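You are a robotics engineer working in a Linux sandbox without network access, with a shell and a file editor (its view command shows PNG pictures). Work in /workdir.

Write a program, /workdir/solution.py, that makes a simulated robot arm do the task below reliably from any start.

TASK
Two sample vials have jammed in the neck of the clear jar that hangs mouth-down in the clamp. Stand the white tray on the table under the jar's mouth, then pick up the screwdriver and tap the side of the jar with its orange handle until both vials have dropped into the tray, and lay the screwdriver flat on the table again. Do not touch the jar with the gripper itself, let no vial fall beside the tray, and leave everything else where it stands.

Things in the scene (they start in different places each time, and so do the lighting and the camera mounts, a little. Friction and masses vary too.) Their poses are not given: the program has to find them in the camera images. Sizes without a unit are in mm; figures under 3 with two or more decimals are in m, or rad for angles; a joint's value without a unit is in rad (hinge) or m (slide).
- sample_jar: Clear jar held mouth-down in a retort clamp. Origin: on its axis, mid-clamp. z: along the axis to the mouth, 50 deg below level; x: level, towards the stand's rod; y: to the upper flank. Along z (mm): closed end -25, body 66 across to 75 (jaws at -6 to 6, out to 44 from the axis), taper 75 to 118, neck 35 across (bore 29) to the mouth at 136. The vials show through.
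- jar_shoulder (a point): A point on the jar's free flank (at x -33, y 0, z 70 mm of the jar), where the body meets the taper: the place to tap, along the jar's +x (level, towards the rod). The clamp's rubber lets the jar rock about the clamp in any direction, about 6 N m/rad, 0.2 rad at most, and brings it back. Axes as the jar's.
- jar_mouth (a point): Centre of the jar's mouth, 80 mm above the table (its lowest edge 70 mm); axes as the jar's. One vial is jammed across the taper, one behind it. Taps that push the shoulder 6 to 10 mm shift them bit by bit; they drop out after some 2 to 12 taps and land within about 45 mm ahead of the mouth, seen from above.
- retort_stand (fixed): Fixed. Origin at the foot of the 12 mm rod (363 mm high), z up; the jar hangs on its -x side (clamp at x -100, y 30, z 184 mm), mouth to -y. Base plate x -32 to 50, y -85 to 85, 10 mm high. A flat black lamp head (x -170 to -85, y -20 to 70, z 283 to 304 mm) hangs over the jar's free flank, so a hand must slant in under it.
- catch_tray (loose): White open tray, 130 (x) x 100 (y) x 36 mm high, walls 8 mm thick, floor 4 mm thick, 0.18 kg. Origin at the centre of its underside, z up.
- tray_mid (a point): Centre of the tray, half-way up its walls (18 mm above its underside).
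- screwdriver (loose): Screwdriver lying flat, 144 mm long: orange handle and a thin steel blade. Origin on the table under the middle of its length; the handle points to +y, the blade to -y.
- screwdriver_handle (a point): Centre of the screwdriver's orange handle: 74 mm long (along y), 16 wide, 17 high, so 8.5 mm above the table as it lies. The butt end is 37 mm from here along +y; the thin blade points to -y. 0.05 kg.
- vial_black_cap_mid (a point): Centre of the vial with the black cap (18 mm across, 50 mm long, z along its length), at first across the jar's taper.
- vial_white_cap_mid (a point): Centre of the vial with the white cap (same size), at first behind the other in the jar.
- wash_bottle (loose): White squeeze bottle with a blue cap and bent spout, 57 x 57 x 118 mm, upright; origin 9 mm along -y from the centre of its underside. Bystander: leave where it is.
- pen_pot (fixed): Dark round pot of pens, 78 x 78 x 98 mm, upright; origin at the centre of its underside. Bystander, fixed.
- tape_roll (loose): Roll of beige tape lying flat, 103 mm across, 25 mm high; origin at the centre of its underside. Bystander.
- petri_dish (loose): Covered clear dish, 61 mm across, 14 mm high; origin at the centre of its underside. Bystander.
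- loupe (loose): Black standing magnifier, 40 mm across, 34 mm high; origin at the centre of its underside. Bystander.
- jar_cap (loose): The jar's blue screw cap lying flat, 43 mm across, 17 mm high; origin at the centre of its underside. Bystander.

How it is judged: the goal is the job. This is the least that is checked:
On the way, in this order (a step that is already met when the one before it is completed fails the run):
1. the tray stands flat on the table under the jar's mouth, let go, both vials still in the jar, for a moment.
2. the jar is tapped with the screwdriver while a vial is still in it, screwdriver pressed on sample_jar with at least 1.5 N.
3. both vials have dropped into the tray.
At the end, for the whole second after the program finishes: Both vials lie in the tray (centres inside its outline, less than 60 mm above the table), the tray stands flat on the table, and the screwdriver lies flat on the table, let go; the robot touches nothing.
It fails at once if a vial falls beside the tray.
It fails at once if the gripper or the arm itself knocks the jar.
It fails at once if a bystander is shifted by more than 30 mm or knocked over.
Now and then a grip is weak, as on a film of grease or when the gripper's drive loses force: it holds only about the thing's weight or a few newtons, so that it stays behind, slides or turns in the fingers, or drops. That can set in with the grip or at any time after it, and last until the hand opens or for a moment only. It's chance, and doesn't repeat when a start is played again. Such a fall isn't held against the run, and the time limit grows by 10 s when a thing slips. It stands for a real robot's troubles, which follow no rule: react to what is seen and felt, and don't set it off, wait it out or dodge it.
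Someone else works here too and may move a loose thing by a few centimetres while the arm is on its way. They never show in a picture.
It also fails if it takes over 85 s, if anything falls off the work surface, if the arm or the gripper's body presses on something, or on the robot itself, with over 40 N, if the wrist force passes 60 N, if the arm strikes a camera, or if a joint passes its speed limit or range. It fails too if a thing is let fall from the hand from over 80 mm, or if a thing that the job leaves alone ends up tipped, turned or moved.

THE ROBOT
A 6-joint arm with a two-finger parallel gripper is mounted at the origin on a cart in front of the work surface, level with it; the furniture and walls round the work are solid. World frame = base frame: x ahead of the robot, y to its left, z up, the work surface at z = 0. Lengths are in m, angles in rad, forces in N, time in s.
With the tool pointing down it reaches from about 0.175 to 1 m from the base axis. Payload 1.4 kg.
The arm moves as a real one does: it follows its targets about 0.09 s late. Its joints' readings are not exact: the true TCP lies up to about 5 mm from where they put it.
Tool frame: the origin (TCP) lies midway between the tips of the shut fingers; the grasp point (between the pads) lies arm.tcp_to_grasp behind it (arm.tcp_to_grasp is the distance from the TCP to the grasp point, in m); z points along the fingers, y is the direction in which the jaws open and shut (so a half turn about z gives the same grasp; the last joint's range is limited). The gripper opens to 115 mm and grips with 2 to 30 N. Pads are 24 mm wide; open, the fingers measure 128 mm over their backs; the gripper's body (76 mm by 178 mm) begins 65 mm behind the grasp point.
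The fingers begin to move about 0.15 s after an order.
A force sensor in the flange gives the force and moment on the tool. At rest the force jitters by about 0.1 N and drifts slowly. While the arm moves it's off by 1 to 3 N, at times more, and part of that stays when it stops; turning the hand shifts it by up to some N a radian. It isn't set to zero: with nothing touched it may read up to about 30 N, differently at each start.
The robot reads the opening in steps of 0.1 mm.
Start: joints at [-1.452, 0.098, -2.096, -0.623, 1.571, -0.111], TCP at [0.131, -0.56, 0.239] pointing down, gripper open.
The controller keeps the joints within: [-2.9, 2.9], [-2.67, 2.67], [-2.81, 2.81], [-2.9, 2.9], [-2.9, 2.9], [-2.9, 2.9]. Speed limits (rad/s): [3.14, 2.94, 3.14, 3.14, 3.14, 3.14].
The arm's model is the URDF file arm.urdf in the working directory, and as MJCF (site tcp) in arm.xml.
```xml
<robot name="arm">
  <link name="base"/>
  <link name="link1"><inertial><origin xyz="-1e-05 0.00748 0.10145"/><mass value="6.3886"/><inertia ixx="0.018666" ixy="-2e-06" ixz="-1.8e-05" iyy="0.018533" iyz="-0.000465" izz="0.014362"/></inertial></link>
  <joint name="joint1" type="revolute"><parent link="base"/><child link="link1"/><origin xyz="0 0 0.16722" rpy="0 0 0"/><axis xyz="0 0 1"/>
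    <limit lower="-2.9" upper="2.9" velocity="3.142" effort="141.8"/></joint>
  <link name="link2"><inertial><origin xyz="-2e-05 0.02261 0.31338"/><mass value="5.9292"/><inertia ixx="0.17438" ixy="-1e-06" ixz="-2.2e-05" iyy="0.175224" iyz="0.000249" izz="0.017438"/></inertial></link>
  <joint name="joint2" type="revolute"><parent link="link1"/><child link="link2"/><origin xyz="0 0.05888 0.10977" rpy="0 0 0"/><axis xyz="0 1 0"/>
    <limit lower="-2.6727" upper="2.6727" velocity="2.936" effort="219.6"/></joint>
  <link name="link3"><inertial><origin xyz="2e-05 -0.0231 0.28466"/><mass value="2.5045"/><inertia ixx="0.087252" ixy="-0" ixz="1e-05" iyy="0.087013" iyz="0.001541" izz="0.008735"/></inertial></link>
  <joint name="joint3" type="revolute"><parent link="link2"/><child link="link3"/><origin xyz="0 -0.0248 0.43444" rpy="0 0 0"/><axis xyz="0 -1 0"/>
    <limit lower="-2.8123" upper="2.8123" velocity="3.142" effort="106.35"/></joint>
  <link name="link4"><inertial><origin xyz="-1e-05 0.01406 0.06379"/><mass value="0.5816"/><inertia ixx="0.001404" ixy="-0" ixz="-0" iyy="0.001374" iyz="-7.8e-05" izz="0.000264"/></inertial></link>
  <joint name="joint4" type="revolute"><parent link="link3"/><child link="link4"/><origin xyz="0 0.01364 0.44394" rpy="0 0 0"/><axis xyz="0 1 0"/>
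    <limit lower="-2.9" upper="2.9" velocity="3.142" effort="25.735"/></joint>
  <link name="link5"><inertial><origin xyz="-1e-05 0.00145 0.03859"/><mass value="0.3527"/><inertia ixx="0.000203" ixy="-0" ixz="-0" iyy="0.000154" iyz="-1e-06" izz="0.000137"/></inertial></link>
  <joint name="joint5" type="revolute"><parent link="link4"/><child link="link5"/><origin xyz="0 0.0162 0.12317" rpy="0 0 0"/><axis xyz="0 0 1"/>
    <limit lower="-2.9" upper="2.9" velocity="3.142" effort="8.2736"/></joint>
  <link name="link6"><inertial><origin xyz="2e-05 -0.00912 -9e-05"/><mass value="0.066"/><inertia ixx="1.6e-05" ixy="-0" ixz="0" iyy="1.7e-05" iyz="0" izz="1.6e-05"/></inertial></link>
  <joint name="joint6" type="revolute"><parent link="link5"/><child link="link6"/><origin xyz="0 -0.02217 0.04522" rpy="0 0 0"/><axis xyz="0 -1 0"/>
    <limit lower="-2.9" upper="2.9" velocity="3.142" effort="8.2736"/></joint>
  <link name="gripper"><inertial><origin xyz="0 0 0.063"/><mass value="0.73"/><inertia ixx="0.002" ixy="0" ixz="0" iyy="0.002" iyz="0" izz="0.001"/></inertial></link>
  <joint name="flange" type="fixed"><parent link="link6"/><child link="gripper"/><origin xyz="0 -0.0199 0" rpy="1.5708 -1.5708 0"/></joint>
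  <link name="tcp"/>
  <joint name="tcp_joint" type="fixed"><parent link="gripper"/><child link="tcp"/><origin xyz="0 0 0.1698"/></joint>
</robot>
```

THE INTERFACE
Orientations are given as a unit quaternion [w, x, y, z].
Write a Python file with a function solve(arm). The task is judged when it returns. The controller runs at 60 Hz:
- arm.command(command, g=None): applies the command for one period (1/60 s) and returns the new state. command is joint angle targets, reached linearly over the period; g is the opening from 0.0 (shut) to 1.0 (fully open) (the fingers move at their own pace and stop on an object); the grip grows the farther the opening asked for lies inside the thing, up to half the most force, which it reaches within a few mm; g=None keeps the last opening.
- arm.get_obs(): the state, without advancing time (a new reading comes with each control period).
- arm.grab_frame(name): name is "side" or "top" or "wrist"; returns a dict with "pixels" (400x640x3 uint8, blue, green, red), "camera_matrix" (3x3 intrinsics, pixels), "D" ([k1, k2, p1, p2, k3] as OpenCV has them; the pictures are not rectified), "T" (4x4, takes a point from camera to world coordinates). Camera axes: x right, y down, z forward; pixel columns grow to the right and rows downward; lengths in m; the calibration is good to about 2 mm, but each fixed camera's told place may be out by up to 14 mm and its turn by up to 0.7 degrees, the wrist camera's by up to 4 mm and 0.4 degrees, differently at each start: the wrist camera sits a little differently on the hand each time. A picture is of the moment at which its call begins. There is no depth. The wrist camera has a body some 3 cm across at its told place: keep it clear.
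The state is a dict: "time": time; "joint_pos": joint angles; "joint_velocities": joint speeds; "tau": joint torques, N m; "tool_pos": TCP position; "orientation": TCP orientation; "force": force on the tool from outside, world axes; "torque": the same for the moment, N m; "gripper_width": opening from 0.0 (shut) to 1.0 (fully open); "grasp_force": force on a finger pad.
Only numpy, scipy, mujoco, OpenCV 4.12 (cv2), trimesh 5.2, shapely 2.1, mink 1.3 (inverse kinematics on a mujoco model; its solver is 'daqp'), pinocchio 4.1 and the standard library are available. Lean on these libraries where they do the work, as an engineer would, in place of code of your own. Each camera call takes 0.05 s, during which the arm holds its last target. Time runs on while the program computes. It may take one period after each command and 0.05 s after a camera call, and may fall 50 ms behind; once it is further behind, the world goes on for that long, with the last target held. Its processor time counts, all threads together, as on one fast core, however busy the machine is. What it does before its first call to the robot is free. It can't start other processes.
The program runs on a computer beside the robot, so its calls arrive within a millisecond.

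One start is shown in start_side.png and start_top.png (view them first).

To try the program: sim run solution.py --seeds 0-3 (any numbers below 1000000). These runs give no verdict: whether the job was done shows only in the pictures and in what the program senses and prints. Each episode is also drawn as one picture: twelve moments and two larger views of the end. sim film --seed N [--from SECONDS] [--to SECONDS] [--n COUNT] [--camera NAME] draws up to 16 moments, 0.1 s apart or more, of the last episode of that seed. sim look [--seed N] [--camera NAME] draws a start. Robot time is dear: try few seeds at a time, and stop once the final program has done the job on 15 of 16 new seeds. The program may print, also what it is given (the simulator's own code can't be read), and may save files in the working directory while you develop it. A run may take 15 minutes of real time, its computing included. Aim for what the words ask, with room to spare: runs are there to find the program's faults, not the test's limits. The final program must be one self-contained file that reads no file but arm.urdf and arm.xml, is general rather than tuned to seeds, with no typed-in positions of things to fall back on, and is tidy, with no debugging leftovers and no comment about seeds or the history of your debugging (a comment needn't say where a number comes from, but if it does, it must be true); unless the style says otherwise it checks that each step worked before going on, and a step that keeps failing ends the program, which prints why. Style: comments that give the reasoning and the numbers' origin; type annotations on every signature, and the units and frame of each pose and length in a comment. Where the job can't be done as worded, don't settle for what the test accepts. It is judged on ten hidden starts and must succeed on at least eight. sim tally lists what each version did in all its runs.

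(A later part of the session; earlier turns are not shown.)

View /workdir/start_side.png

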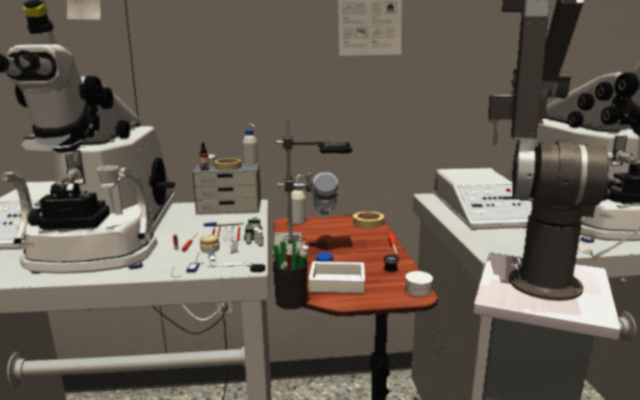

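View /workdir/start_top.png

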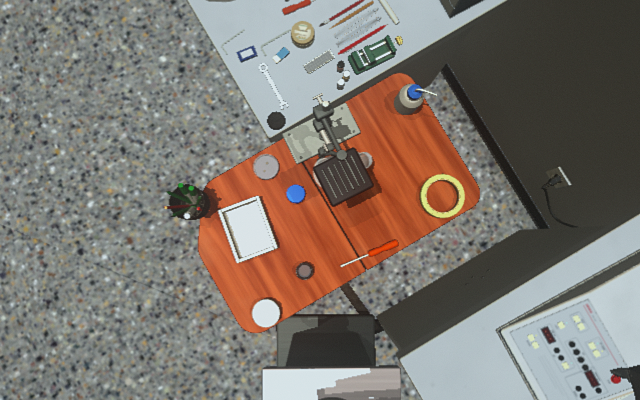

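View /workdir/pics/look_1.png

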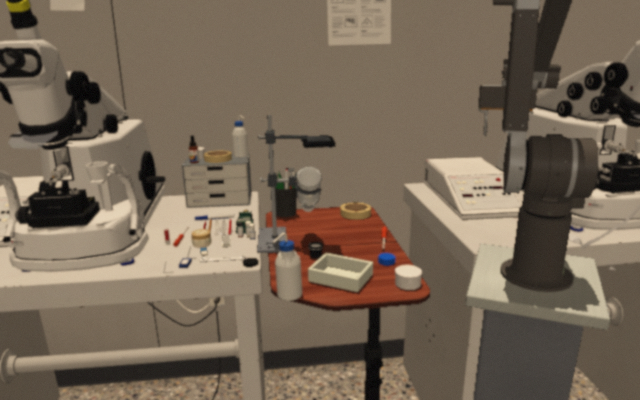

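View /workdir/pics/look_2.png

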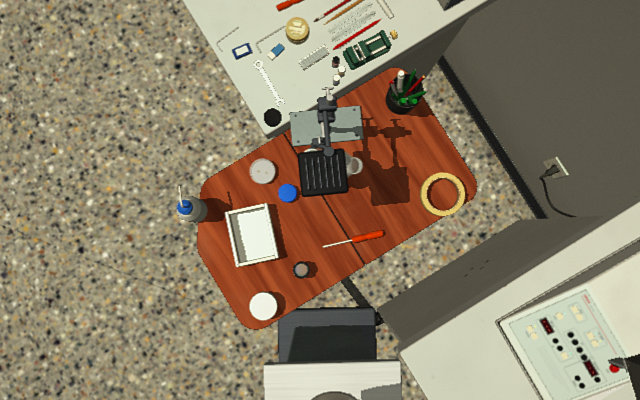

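```bash
cd /workdir; mkdir -p d; cat > probe0.py <<'E'
import numpy as np, pickle, glob
def solve(arm):
    n=len(glob.glob('d/p0_*.pkl'))
    o=arm.get_obs(); fr={k:arm.grab_frame(k) for k in ('side','top','wrist')}
    pickle.dump((o,fr),open(f'd/p0_{n}.pkl','wb'))
    np.set_printoptions(precision=4,suppress=True)
    if n==0:
        print(o, arm.tcp_to_grasp)
    for k,f in fr.items(): print(k,f['camera_matrix'].ravel(),f['D'],'\n',f['T'])
E
sim run probe0.py --seeds 0-1; ls d pics
```

```text
seed 0: ran (1.45 s)
  peaks (forces smoothed over 0.04 s; joint_speed as a share of its limit): {'wrist_N': 0.02, 'joint_speed': 0.0}
  printed:
    {'time': 0.0, 'joint_pos': array([-1.4524,  0.0986, -2.0971, -0.6224,  1.5708, -0.1114]), 'joint_velocities': array([ 0.0002, -0.0002, -0.0019,  0.0007, -0.0003,  0.    ]), 'tau': array([  0.0458, -17.4655,  14.0783,  -2.3312,  -0.0106,   0.0234]), 'tool_pos': array([ 0.1309, -0.5591,  0.2373]), 'orientation': array([-0.0009,  0.7835, -0.6214, -0.0009]), 'force': array([ 2.8008,  4.9737, -8.3047]), 'torque': array([ 0.1703, -0.0156,  0.0488]), 'grasp_force': 0.0, 'gripper_width': 0.9996698523023458} 0.0115
    side [491.37     0.     327.1167   0.     491.37   205.3524   0.       0.
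       1.    ] [-0.0581  0.      0.      0.      0.    ] 
     [[-0.9221 -0.1112  0.3706  0.0591]
     [-0.3868  0.2908 -0.8751  1.1836]
     [-0.0105 -0.9503 -0.3112  0.5313]
     [ 0.      0.      0.      1.    ]]
    top [618.0893   0.     314.2684   0.     618.0893 186.5281   0.       0.
       1.    ] [0.011 0.    0.    0.    0.   ] 
     [[-0.003  -0.9974  0.0719  0.4809]
     [-1.      0.0029 -0.0012  0.0445]
     [ 0.0009 -0.0719 -0.9974  1.4428]
     [ 0.      0.      0.      1.    ]]
    wrist [400.2647   0.     311.9796   0.     400.2647 195.6688   0.       0.
       1.    ] [0.0047 0.     0.     0.     0.    ] 
     [[-0.9735 -0.2213 -0.0574  0.1271]
     [-0.2286  0.9417  0.247  -0.6309]
     [-0.0006  0.2536 -0.9673  0.3866]
     [ 0.      0.      0.      1.    ]]
seed 1: ran (1.45 s)
  peaks (forces smoothed over 0.04 s; joint_speed as a share of its limit): {'wrist_N': 0.02, 'joint_speed': 0.0}
  printed:
    {'time': 0.0, 'joint_pos': array([-1.4524,  0.0986, -2.0972, -0.6224,  1.5708, -0.1114]), 'joint_velocities': array([-0.0003,  0.0002, -0.0018,  0.001 ,  0.0011,  0.0006]), 'tau': array([  0.0584, -17.5418,  14.107 ,  -2.3226,   0.0537,   0.0543]), 'tool_pos': array([ 0.1309, -0.5591,  0.2373]), 'orientation': array([-0.0009,  0.7835, -0.6214, -0.0009]), 'force': array([ 0.6275, -5.0335, -2.1494]), 'torque': array([ 0.0155, -0.001 ,  0.0177]), 'grasp_force': 0.0, 'gripper_width': 0.9996698523023458} 0.0115
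    side [491.37     0.     327.1167   0.     491.37   205.3524   0.       0.
       1.    ] [-0.0581  0.      0.      0.      0.    ] 
     [[-0.9299 -0.1165  0.349   0.0769]
     [-0.3679  0.3057 -0.8782  1.1878]
     [-0.0044 -0.945  -0.3271  0.5555]
     [ 0.      0.      0.      1.    ]]
    top [618.0893   0.     314.2684   0.     618.0893 186.5281   0.       0.
       1.    ] [0.011 0.    0.    0.    0.   ] 
     [[-0.019  -0.9987  0.048   0.4707]
     [-0.9998  0.019  -0.0013  0.0368]
     [ 0.0004 -0.0481 -0.9988  1.4319]
     [ 0.      0.      0.      1.    ]]
    wrist [400.2647   0.     311.9796   0.     400.2647 195.6688   0.       0.
       1.    ] [0.0047 0.     0.     0.     0.    ] 
     [[-0.9735 -0.2213 -0.0574  0.1271]
     [-0.2286  0.9417  0.247  -0.6309]
     [-0.0006  0.2536 -0.9673  0.3866]
     [ 0.      0.      0.      1.    ]]
2 run
d:
p0_0.pkl

pics:
look_1.png
look_2.png
```

```bash
cd /workdir; cat > util.py <<'E'
import numpy as np, cv2, pickle
def proj(f,P):
    P=np.asarray(P,float).reshape(-1,3); T=f['T']; c=(P-T[:3,3])@T[:3,:3]
    return cv2.projectPoints(c,np.zeros(3),np.zeros(3),f['camera_matrix'],np.asarray(f['D'],float))[0].reshape(-1,2)
def ortho(f,z=0,x0=.2,x1=.9,y0=-.5,y1=.5,res=.001):
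    xs=np.arange(x1,x0,-res); ys=np.arange(y1,y0,-res)
    X,Y=np.meshgrid(xs,ys,indexing='ij'); uv=proj(f,np.c_[X.ravel(),Y.ravel(),np.full(X.size,z)]).reshape(*X.shape,2).astype('f4')
    im=cv2.remap(f['pixels'],uv[...,0],uv[...,1],cv2.INTER_CUBIC)
    for x in np.arange(np.ceil(x0*10)/10,x1,.1):
        r=int((x1-x)/res); cv2.line(im,(0,r),(15,r),(0,255,255)); cv2.putText(im,'%.1f'%x,(15,r),0,.4,(0,255,255))
    for y in np.arange(np.ceil(y0*10)/10,y1,.1):
        c=int((y1-y)/res); cv2.line(im,(c,0),(c,15),(0,255,255)); cv2.putText(im,'%.1f'%y,(c,25),0,.4,(0,255,255))
    return im
E
python -c "
from util import *
o,fr=pickle.load(open('d/p0_0.pkl','rb'))
cv2.imwrite('a.png',ortho(fr['top']))
cv2.imwrite('b.png',np.hstack([fr['wrist']['pixels'],cv2.resize(fr['side']['pixels'][110:310,230:450],None,fx=2,fy=2)]))
"
```

View /workdir/a.png

View /workdir/b.png

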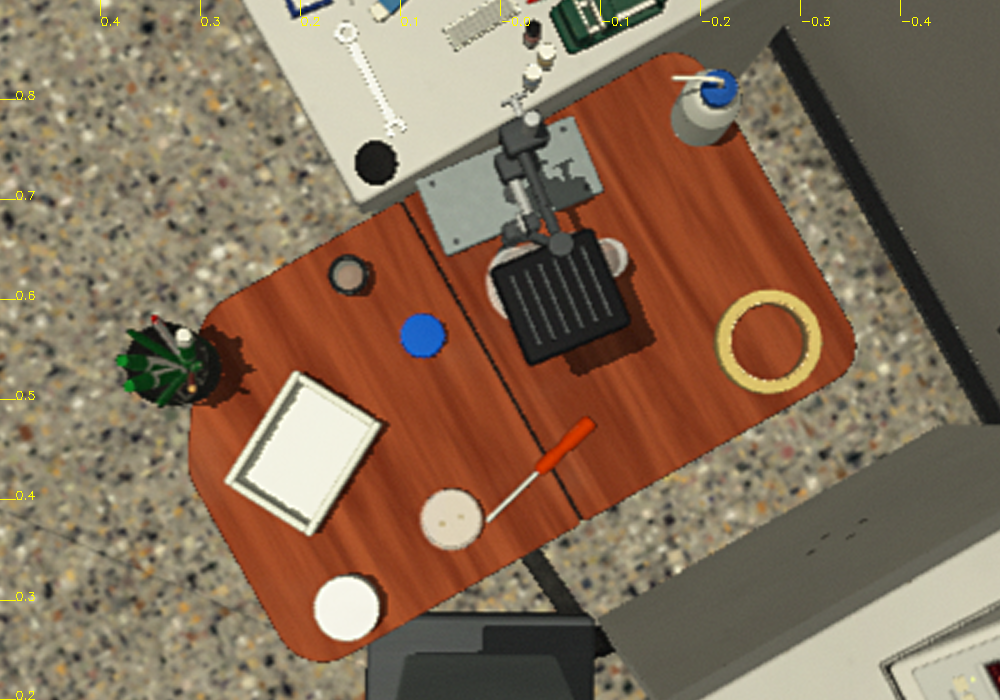

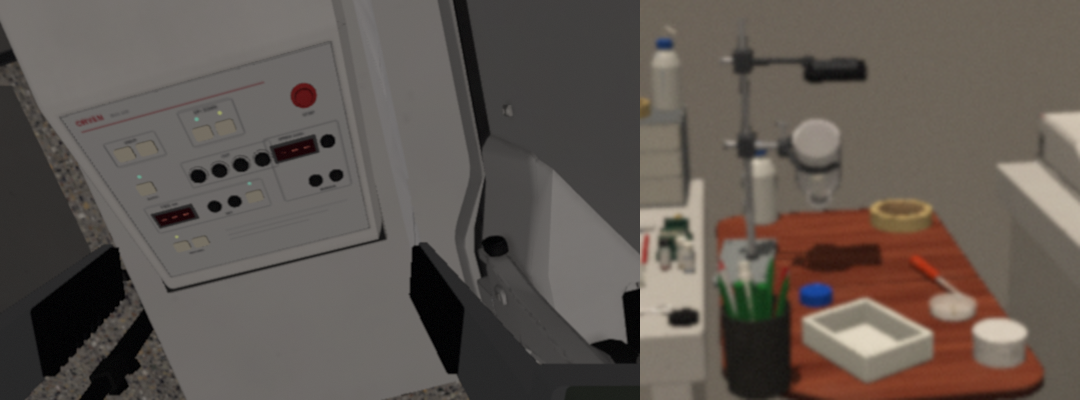

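```bash
cd /workdir; for s in 3 4 5 6 7 8 9 10 11 12 13 14; do sim look --seed $s --camera top >/dev/null; done; python -c "
import cv2,numpy as np
ims=[cv2.resize(cv2.imread(f'pics/look_{s}.png')[50:350,150:500],None,fx=1.4,fy=1.4) for s in range(3,15)]
cv2.imwrite('a.png',np.vstack([np.hstack(ims[i*4:i*4+4]) for i in range(3)]))"
```

View /workdir/a.png

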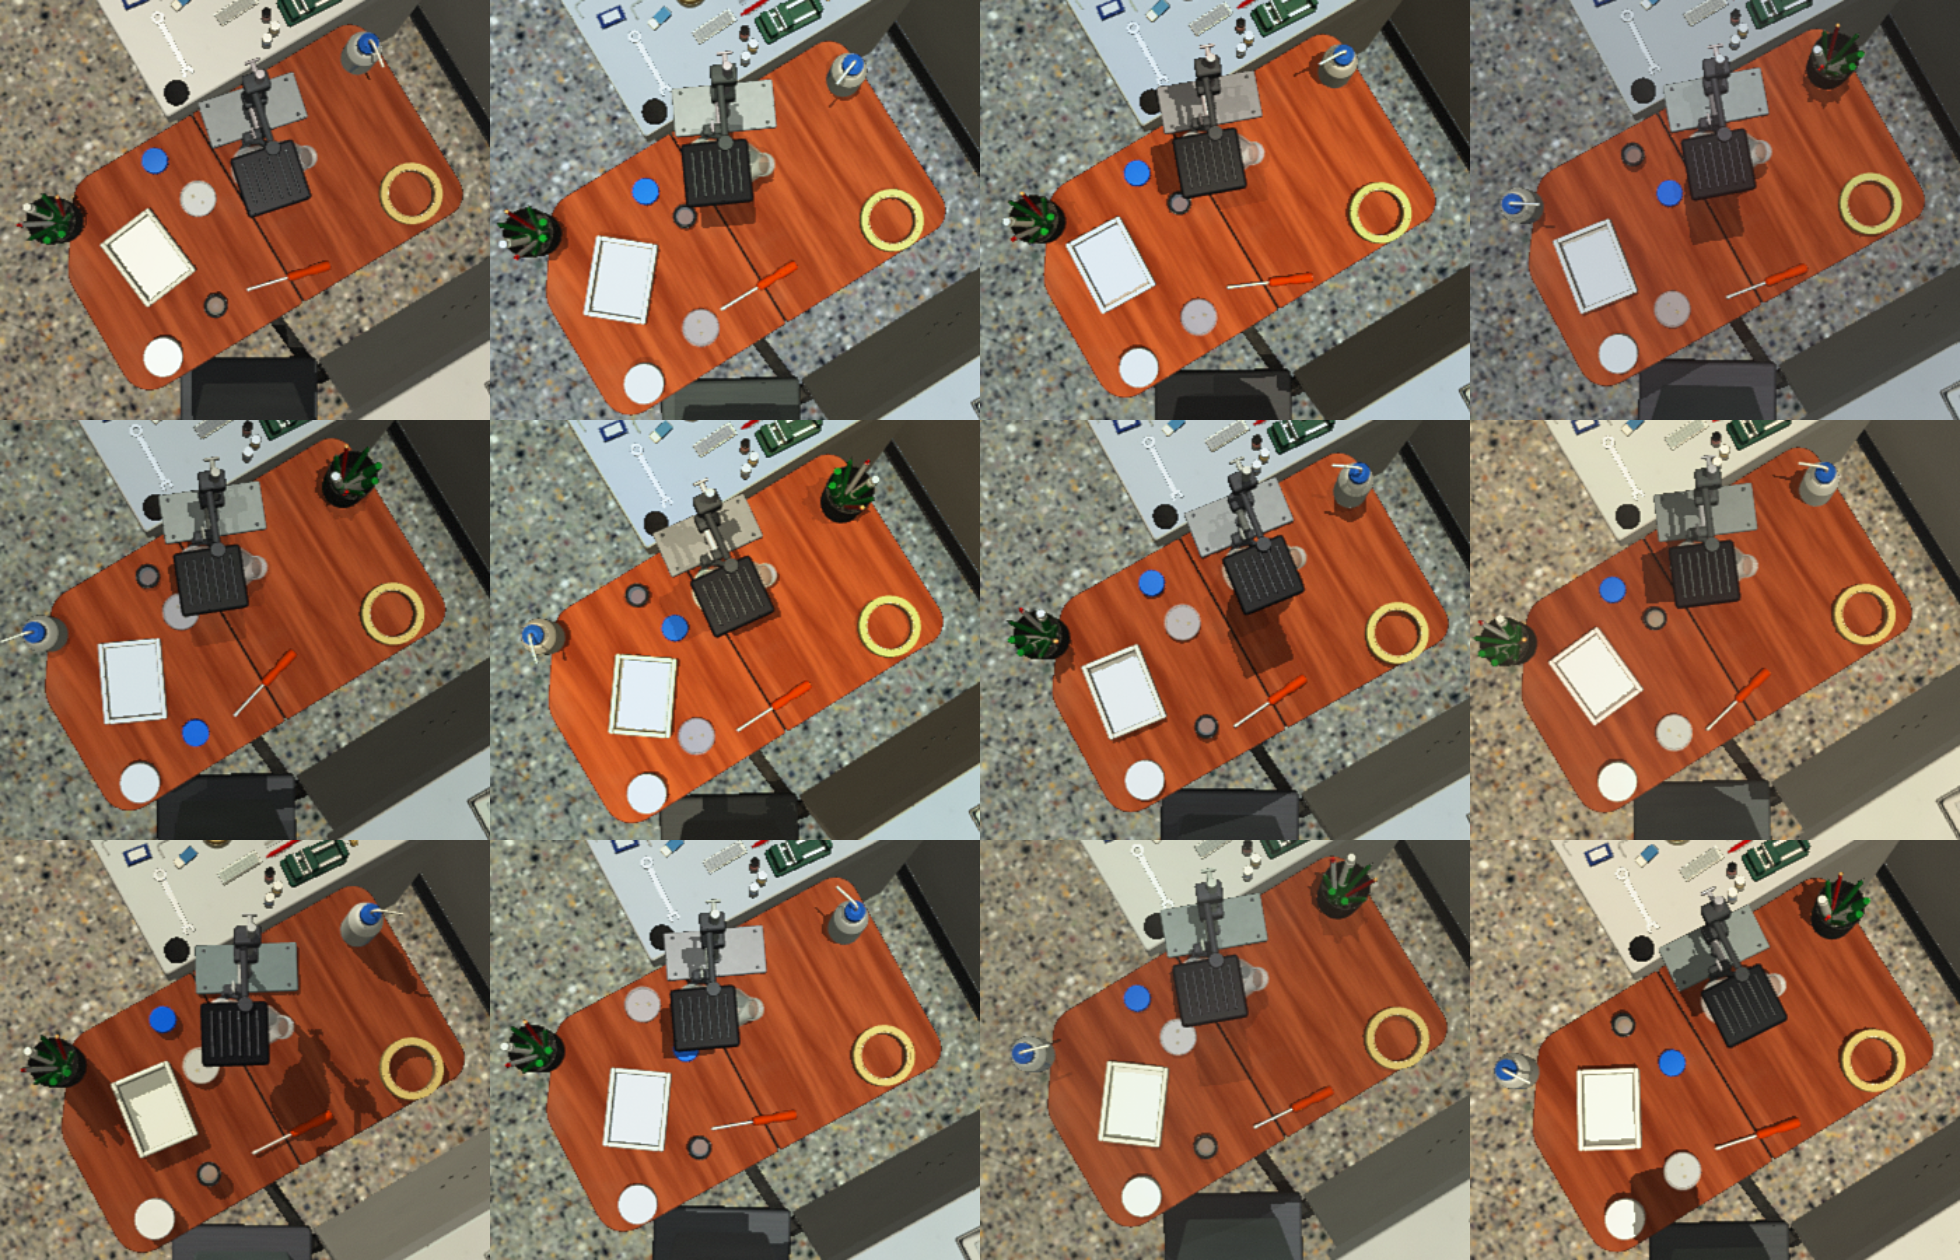

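```bash
cd /workdir; cat > probe1.py <<'E'
import numpy as np, pickle, mujoco, mink, zlib
from scipy.spatial.transform import Rotation as Rot, Slerp
M=mujoco.MjModel.from_xml_path('arm.xml')
C=mink.Configuration(M); TK=mink.FrameTask('tcp','site',1.,.3)
def ik(p,R,q):
    C.update(q); TK.set_target(mink.SE3.from_rotation_and_translation(mink.SO3.from_matrix(R),np.array(p,float)))
    for i in range(30):
        C.integrate_inplace(mink.solve_ik(C,[TK],1.,'daqp',1e-6),1.)
        if np.abs(TK.compute_error(C)).max()<1e-5: break
    return C.q.copy()
def fk(q):
    C.update(q); T=C.get_transform_frame_to_world('tcp','site').as_matrix(); return T[:3,3],T[:3,:3]
def ori(yaw,sl,roll=0): return Rot.from_euler('ZXY',[yaw,roll,-sl],degrees=True).as_matrix()@np.diag([1,-1,-1.])
def solve(arm):
    o=arm.get_obs(); q=o['joint_pos'].copy(); out=[]; log=[]
    fr={k:arm.grab_frame(k) for k in ('side','top')}; out.append((o,fr))
    tag=zlib.crc32(o['force'].tobytes())%10000; print(tag)
    def go(p,R,T,g=None):
        nonlocal q
        q1=ik(p,R,q); q0=q; n=int(T*60)
        for i in range(1,n+1):
            s=i/n; s=s**3*(10-15*s+6*s*s); log.append(arm.command(q0+(q1-q0)*s,g))
        q=q1
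        for i in range(18): log.append(arm.command(q))
        print(q.round(2))
    def snap(): out.append((arm.get_obs(),{k:arm.grab_frame(k) for k in ('side','wrist')}))
    go([.2,-.42,.36],ori(-60,0),1.)
    go([.36,-.05,.36],ori(15,30),1.3);snap()
    go([.44,-.18,.20],ori(40,45),1.3);snap()
    go([.42,-.06,.12],ori(-60,22),1.7,.4);snap()
    go([.36,0,.2],ori(20,10),1.3,0)
    go([.39,.15,.14],ori(105,35),1.3);snap()
    pickle.dump((out,log),open(f'd/p1_{tag}.pkl','wb'))
E
sim run probe1.py --seeds 0,3,8,11 || sim run probe1.py --seeds 8-11; ls d pics
```

```text
seed 0: ran (11.5 s)
  peaks (forces smoothed over 0.04 s; joint_speed as a share of its limit): {'wrist_N': 1.1, 'joint_speed': 0.83}
  printed:
    2581
    [-1.26 -0.32 -2.16 -0.27  1.57 -0.22]
    [-0.53 -0.87 -2.61 -0.56  1.94 -0.72]
    [-0.85  0.   -2.53 -0.98  2.36 -1.55]
    [-0.15  0.21 -2.66 -1.54  1.27  0.86]
    [-0.24 -0.45 -2.71 -0.84  1.67 -0.58]
    [-0.07 -0.01 -2.53 -0.72  2.14 -1.97]
seed 3: ran (11.5 s)
  peaks (forces smoothed over 0.04 s; joint_speed as a share of its limit): {'wrist_N': 1.1, 'joint_speed': 0.83}; upsets: ['catch_tray was moved 25 mm at 5.7 s']
  printed:
    785
    [-1.26 -0.32 -2.16 -0.27  1.57 -0.22]
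    [-0.53 -0.87 -2.61 -0.56  1.94 -0.72]
    [-0.85  0.   -2.53 -0.98  2.36 -1.55]
    [-0.15  0.21 -2.66 -1.54  1.27  0.86]
    [-0.24 -0.45 -2.71 -0.84  1.67 -0.58]
    [-0.07 -0.01 -2.53 -0.72  2.14 -1.97]
seed 8: ran (11.5 s)
  peaks (forces smoothed over 0.04 s; joint_speed as a share of its limit): {'wrist_N': 1.1, 'joint_speed': 0.83}; upsets: ['catch_tray was moved 16 mm at 9.3 s']
  printed:
    5031
    [-1.26 -0.32 -2.16 -0.27  1.57 -0.22]
    [-0.53 -0.87 -2.61 -0.56  1.94 -0.72]
    [-0.85  0.   -2.53 -0.98  2.36 -1.55]
    [-0.15  0.21 -2.66 -1.54  1.27  0.86]
    [-0.24 -0.45 -2.71 -0.84  1.67 -0.58]
    [-0.07 -0.01 -2.53 -0.72  2.14 -1.97]
seed 11: ran (11.5 s)
  peaks (forces smoothed over 0.04 s; joint_speed as a share of its limit): {'wrist_N': 1.11, 'joint_speed': 0.83}
  printed:
    6443
    [-1.26 -0.32 -2.16 -0.27  1.57 -0.22]
    [-0.53 -0.87 -2.61 -0.56  1.94 -0.72]
    [-0.85  0.   -2.53 -0.98  2.36 -1.55]
    [-0.15  0.21 -2.66 -1.54  1.27  0.86]
    [-0.24 -0.45 -2.71 -0.84  1.67 -0.58]
    [-0.07 -0.01 -2.53 -0.72  2.14 -1.97]
seed 0 drawn, picture: /workdir/pics/film_6_0.png
seed 3 drawn, picture: /workdir/pics/film_6_3.png
seed 8 drawn, picture: /workdir/pics/film_6_8.png
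seed 11 drawn, picture: /workdir/pics/film_6_11.png
4 run
d:
p0_0.pkl
p1_2581.pkl
p1_5031.pkl
p1_6443.pkl
p1_785.pkl

pics:
film_6_0.png
film_6_11.png
film_6_3.png
film_6_8.png
look_1.png
look_10.png
look_11.png
look_12.png
look_13.png
look_14.png
look_2.png
look_3.png
look_4.png
look_5.png
look_6.png
look_7.png
look_8.png
look_9.png
```

```bash
cd /workdir; python -c "
from util import *
rows=[]
for t in (2581,785,6443):
    out,log=pickle.load(open(f'd/p1_{t}.pkl','rb'))
    rows.append(np.vstack([f['wrist']['pixels'] for o,f in out[1:]]))
cv2.imwrite('a.png',np.hstack(rows))
cv2.imwrite('b.png',np.vstack([np.hstack([cv2.resize(out[1+i*2+j][1]['side']['pixels'][0:330,200:640],None,fx=2,fy=2) for j in range(2)]) for i in range(2)]))
"
```

View /workdir/a.png

View /workdir/b.png

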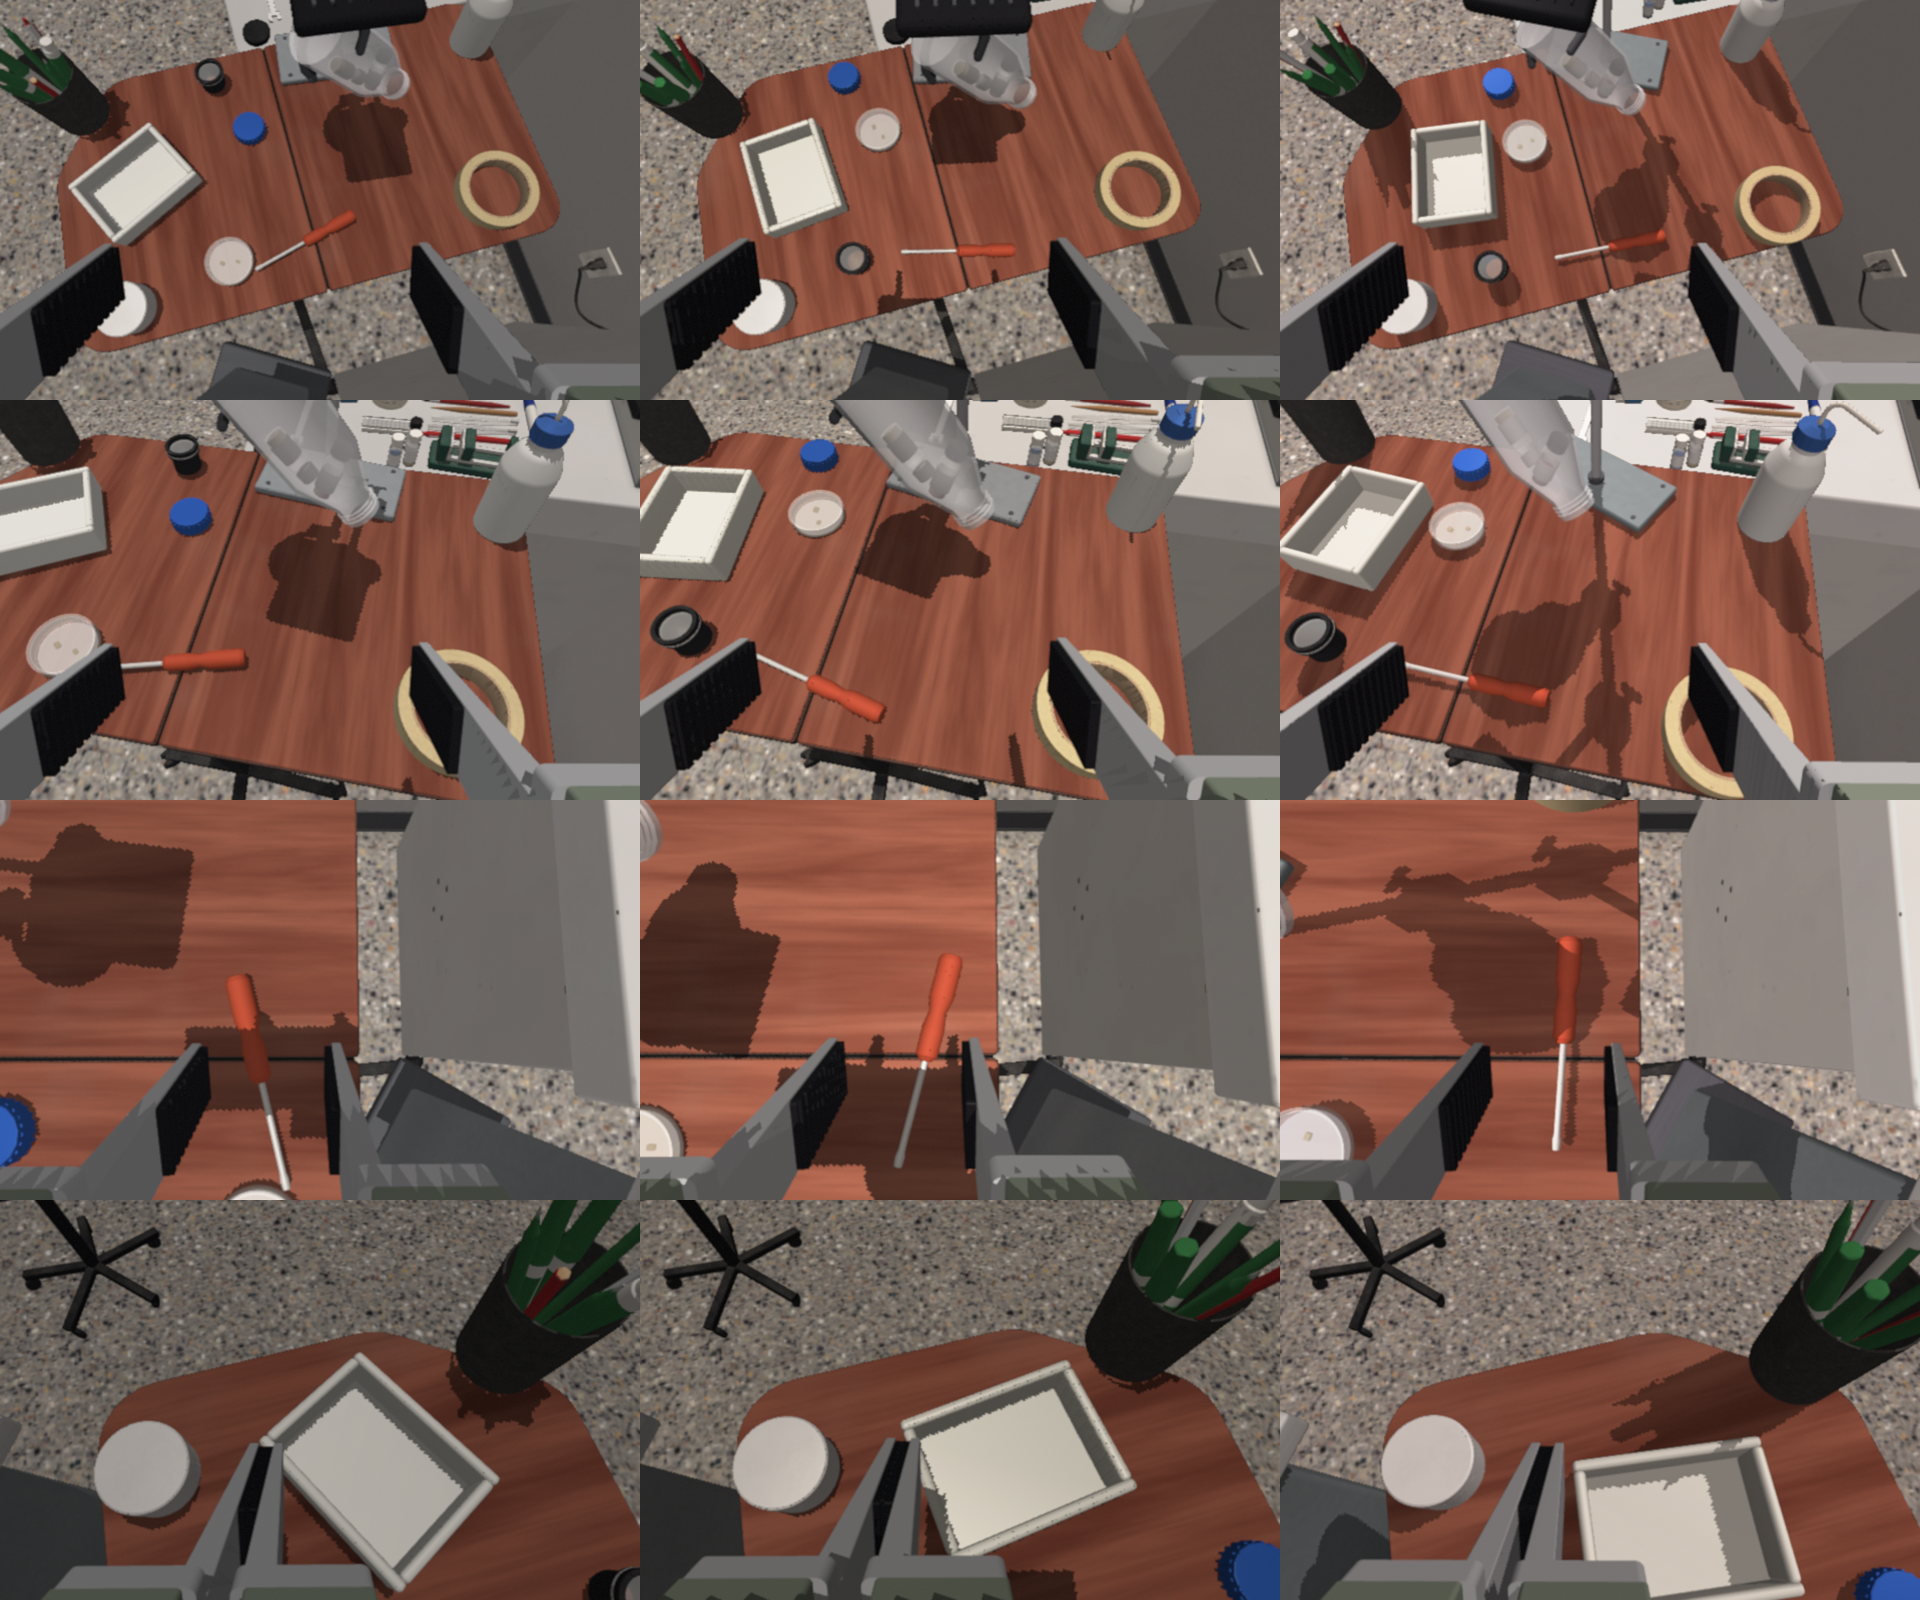

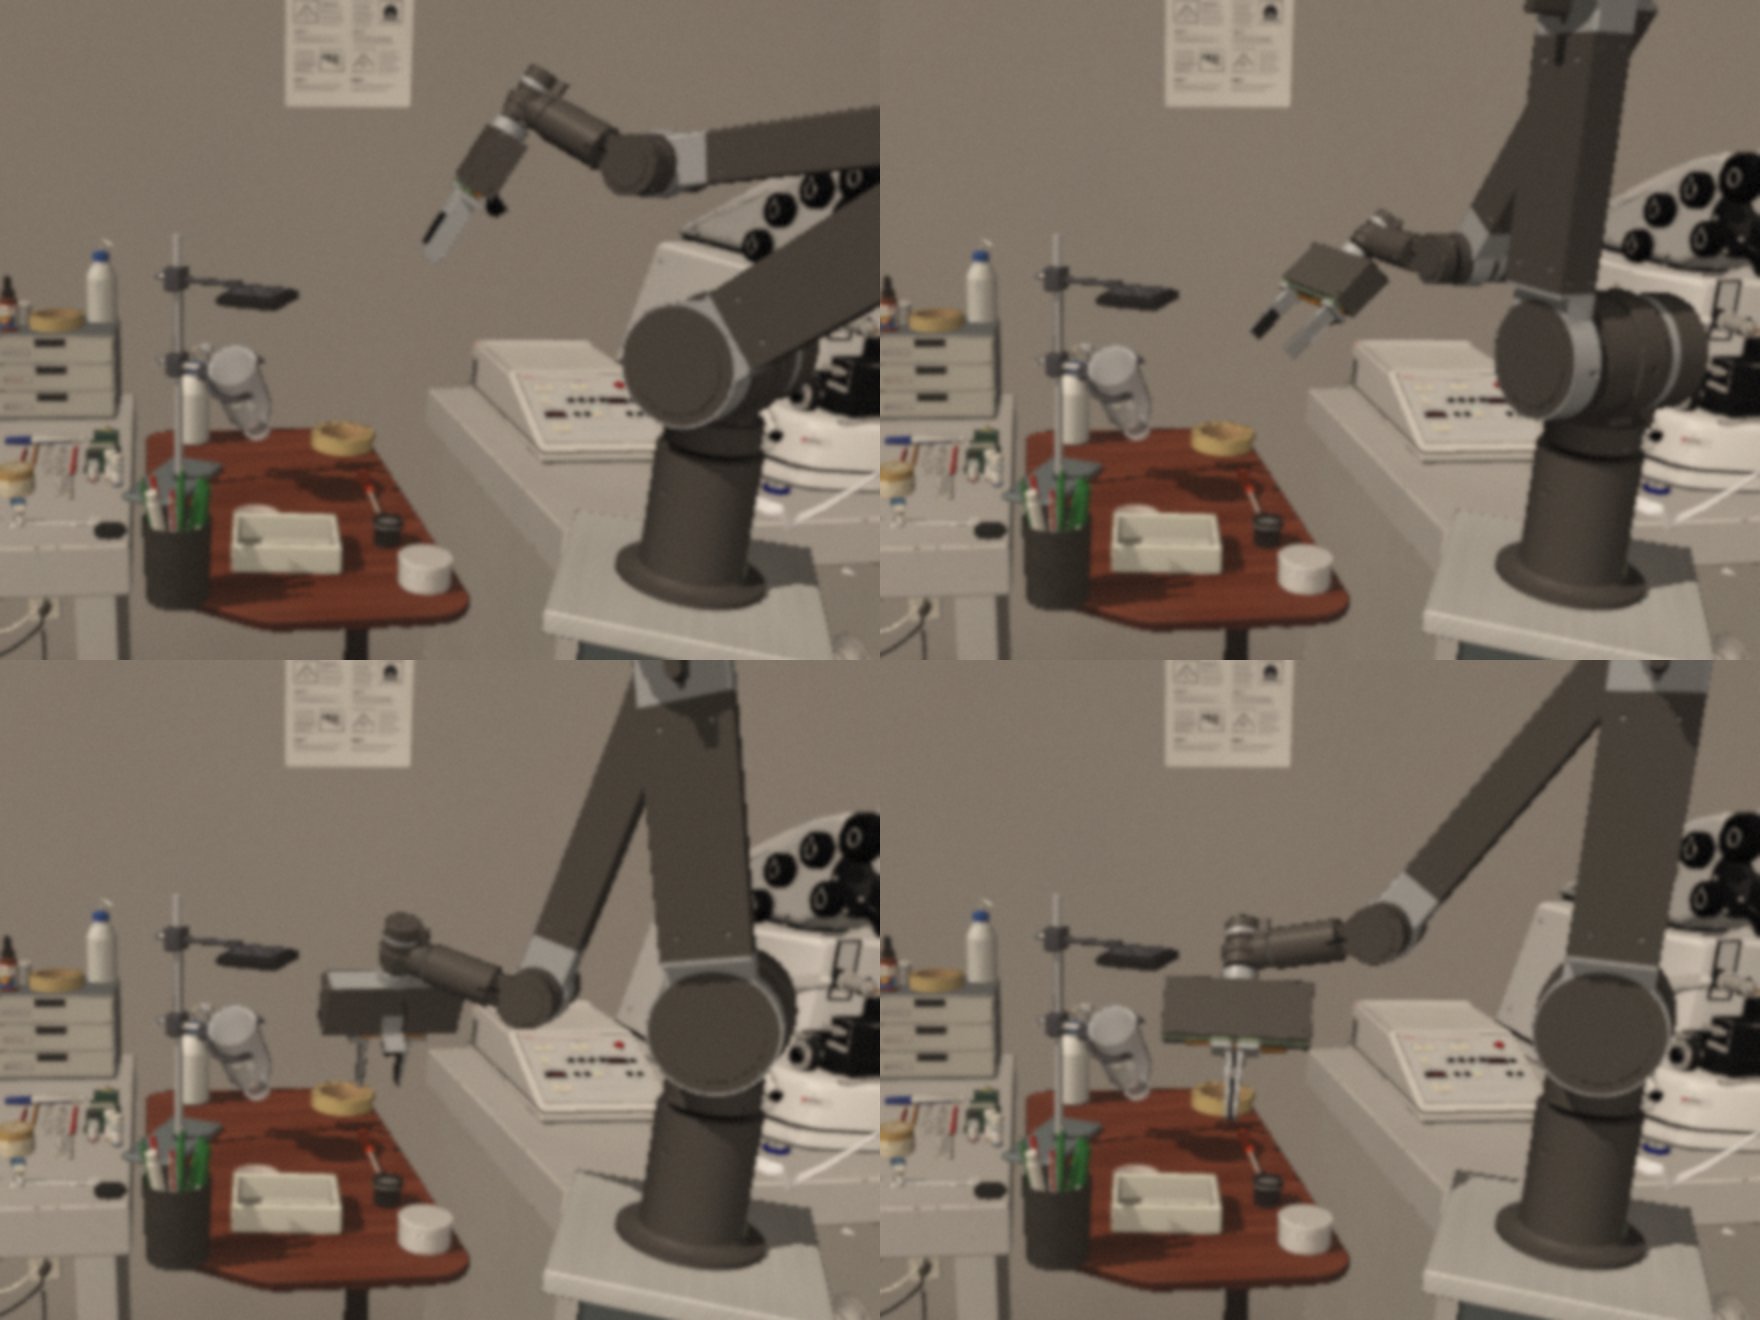

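```bash
cd /workdir; python -c "
from util import *
rows=[]
for t in (2581,5031,6443):
    out,log=pickle.load(open(f'd/p1_{t}.pkl','rb'))
    col=[]
    for i in (1,3):
        p=cv2.GaussianBlur(out[i][1]['wrist']['pixels'].astype('f4'),(0,0),.7)+2
        col.append(cv2.applyColorMap(np.clip((p[...,1]/p[...,2]-.2)*255,0,255).astype('u1'),cv2.COLORMAP_TURBO))
    im=out[3][1]['wrist']['pixels']
    col.append(cv2.resize(im[120:320,150:470],None,fx=2,fy=2,interpolation=cv2.INTER_CUBIC))
    rows.append(np.vstack(col))
    g=(p[...,1]/p[...,2]);print(np.histogram(g,np.arange(.25,.7,.025))[0])
cv2.imwrite('a.png',np.hstack(rows))
np.set_printoptions(precision=3,suppress=True,linewidth=150)
for o in log[::12]: print(round(o['time'],2),o['force'],o['torque'],o['tool_pos'],round(o['gripper_width']*115,1),o['grasp_force'])
"
```

View /workdir/a.png

```text
[    0     0     0     0     0     0   700  1614   112   103    92   608
 28589 64118 21550  1930   389]
[    0     0     0     0     0   719   808   727   165   121  8489 62901
 43758  1591   519   404   330]
[    0     0     0     0     0    35  2041   153    95    95   248 17194
 71243 25214  1069   524   437]
0.12 [-3.93   2.582 -3.122] [ 0.021  0.005 -0.023] [ 0.131 -0.559  0.237] 115.0 0.0
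0.32 [-3.402  2.371 -4.035] [-0.011  0.03  -0.023] [ 0.132 -0.556  0.238] 115.0 0.0
0.52 [-5.103  1.88  -4.266] [-0.019  0.022 -0.015] [ 0.149 -0.534  0.264] 115.0 0.0
0.72 [-3.051  1.96  -3.753] [ 0.018 -0.014 -0.02 ] [ 0.176 -0.488  0.311] 115.0 0.0
0.92 [-3.206  2.499 -2.671] [ 0.062 -0.008 -0.005] [ 0.195 -0.44   0.35 ] 115.0 0.0
1.12 [-3.929  3.239 -2.953] [ 0.057  0.008 -0.014] [ 0.2   -0.42   0.363] 115.0 0.0
1.32 [-3.099  2.381 -3.129] [ 0.014  0.001 -0.012] [ 0.2   -0.42   0.359] 115.0 0.0
1.52 [-3.307  2.402 -2.824] [-0.003  0.021 -0.007] [ 0.2   -0.42   0.359] 115.0 0.0
1.72 [-4.892  0.508 -2.299] [-0.042  0.063 -0.013] [ 0.214 -0.408  0.36 ] 115.0 0.0
1.92 [-3.066  2.046 -3.485] [-0.036  0.065 -0.01 ] [ 0.263 -0.354  0.364] 115.0 0.0
2.12 [-2.388  2.763 -3.373] [0.005 0.091 0.031] [ 0.322 -0.256  0.367] 115.0 0.0
2.32 [-1.741  2.813 -3.827] [0.021 0.173 0.061] [ 0.354 -0.148  0.365] 115.0 0.0
2.52 [-4.017  4.535 -1.925] [-0.025  0.241  0.075] [ 0.36  -0.074  0.361] 115.0 0.0
2.72 [-4.436  3.51  -2.876] [-0.071  0.239  0.057] [ 0.359 -0.05   0.36 ] 115.0 0.0
2.92 [-4.043  3.271 -2.158] [-0.104  0.242  0.034] [ 0.36 -0.05  0.36] 115.0 0.0
3.22 [-4.108  3.265 -2.497] [-0.103  0.237  0.041] [ 0.36 -0.05  0.36] 115.0 0.0
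3.42 [-3.974  4.515 -2.264] [-0.077  0.247  0.056] [ 0.366 -0.054  0.357] 115.0 0.0
3.62 [-3.656  3.16  -1.314] [-0.115  0.235  0.06 ] [ 0.387 -0.074  0.337] 115.0 0.0
3.82 [-3.307  4.022 -3.531] [-0.187  0.212  0.037] [ 0.414 -0.109  0.297] 115.0 0.0
4.02 [-3.129  3.349 -2.49 ] [-0.269  0.227  0.017] [ 0.432 -0.147  0.247] 115.0 0.0
4.22 [-4.771  2.707 -3.304] [-0.314  0.257  0.013] [ 0.438 -0.172  0.209] 115.0 0.0
4.42 [-4.14   2.638 -3.191] [-0.296  0.269  0.018] [ 0.439 -0.18   0.197] 115.0 0.0
4.62 [-4.868  2.695 -2.886] [-0.268  0.237  0.029] [ 0.44  -0.181  0.201] 115.0 0.0
4.92 [-4.399  2.808 -3.083] [-0.287  0.248  0.031] [ 0.44  -0.18   0.201] 115.0 0.0
5.12 [-4.972  2.45  -2.218] [-0.279  0.251  0.013] [ 0.44  -0.177  0.197] 95.2 0.0
5.32 [-4.708  2.129 -2.904] [-0.261  0.22   0.022] [ 0.44  -0.161  0.18 ] 63.7 0.0
5.52 [-2.553  3.082 -2.861] [-0.212  0.166  0.029] [ 0.438 -0.135  0.153] 46.4 0.0
5.72 [-3.815  1.105 -2.625] [-0.096  0.124  0.02 ] [ 0.433 -0.108  0.129] 46.1 0.0
5.92 [-2.365  3.476 -3.266] [0.024 0.088 0.02 ] [ 0.427 -0.086  0.116] 46.1 0.0
6.12 [-3.686  3.549 -2.1  ] [0.124 0.087 0.017] [ 0.423 -0.07   0.115] 46.1 0.0
6.32 [-4.097  3.723 -3.198] [0.171 0.084 0.008] [ 0.421 -0.062  0.118] 46.1 0.0
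6.52 [-4.159  4.253 -2.642] [0.172 0.074 0.   ] [ 0.42  -0.059  0.12 ] 46.1 0.0
6.72 [-4.276  3.948 -2.891] [0.175 0.082 0.01 ] [ 0.42 -0.06  0.12] 46.1 0.0
7.02 [-4.425  4.258 -2.95 ] [0.174 0.086 0.008] [ 0.42 -0.06  0.12] 46.1 0.0
7.22 [-3.814  3.741 -3.231] [0.159 0.081 0.006] [ 0.418 -0.058  0.122] 26.3 0.0
7.42 [-3.929  3.666 -3.416] [0.127 0.072 0.012] [ 0.412 -0.049  0.135] 1.4 0.0
7.62 [-3.384  4.218 -2.846] [0.067 0.079 0.049] [ 0.398 -0.035  0.159] 0.5 0.0
7.82 [-2.44   3.972 -1.599] [0.005 0.09  0.052] [ 0.38  -0.018  0.183] 0.5 0.0
8.02 [-2.847  4.35  -2.636] [-0.032  0.104  0.057] [ 0.366 -0.005  0.197] 0.5 0.0
8.22 [-2.409  3.758 -2.415] [-0.044  0.099  0.041] [ 0.36  -0.001  0.202] 0.5 0.0
8.42 [-2.433  3.686 -2.61 ] [-0.048  0.088  0.041] [0.36  0.    0.199] 0.5 0.0
8.62 [-2.61   3.847 -2.626] [-0.055  0.09   0.045] [0.36  0.    0.199] 0.5 0.0
8.82 [-2.661  3.26  -2.084] [-0.083  0.096  0.04 ] [0.362 0.006 0.197] 0.5 0.0
9.02 [-3.192  2.239 -2.598] [-0.129  0.067  0.037] [0.37  0.031 0.187] 0.5 0.0
9.22 [-1.39   2.638 -1.486] [-0.203 -0.003  0.031] [0.379 0.071 0.17 ] 0.5 0.0
9.42 [-1.749  4.028 -2.948] [-0.262 -0.081  0.025] [0.386 0.112 0.154] 0.5 0.0
9.62 [-2.806  3.55  -2.609] [-0.303 -0.113 -0.004] [0.389 0.14  0.142] 0.5 0.0
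9.82 [-2.485  3.418 -2.821] [-0.333 -0.124 -0.009] [0.39  0.149 0.139] 0.5 0.0
10.02 [-3.214  3.543 -2.418] [-0.332 -0.125  0.004] [0.39 0.15 0.14] 0.5 0.0
```

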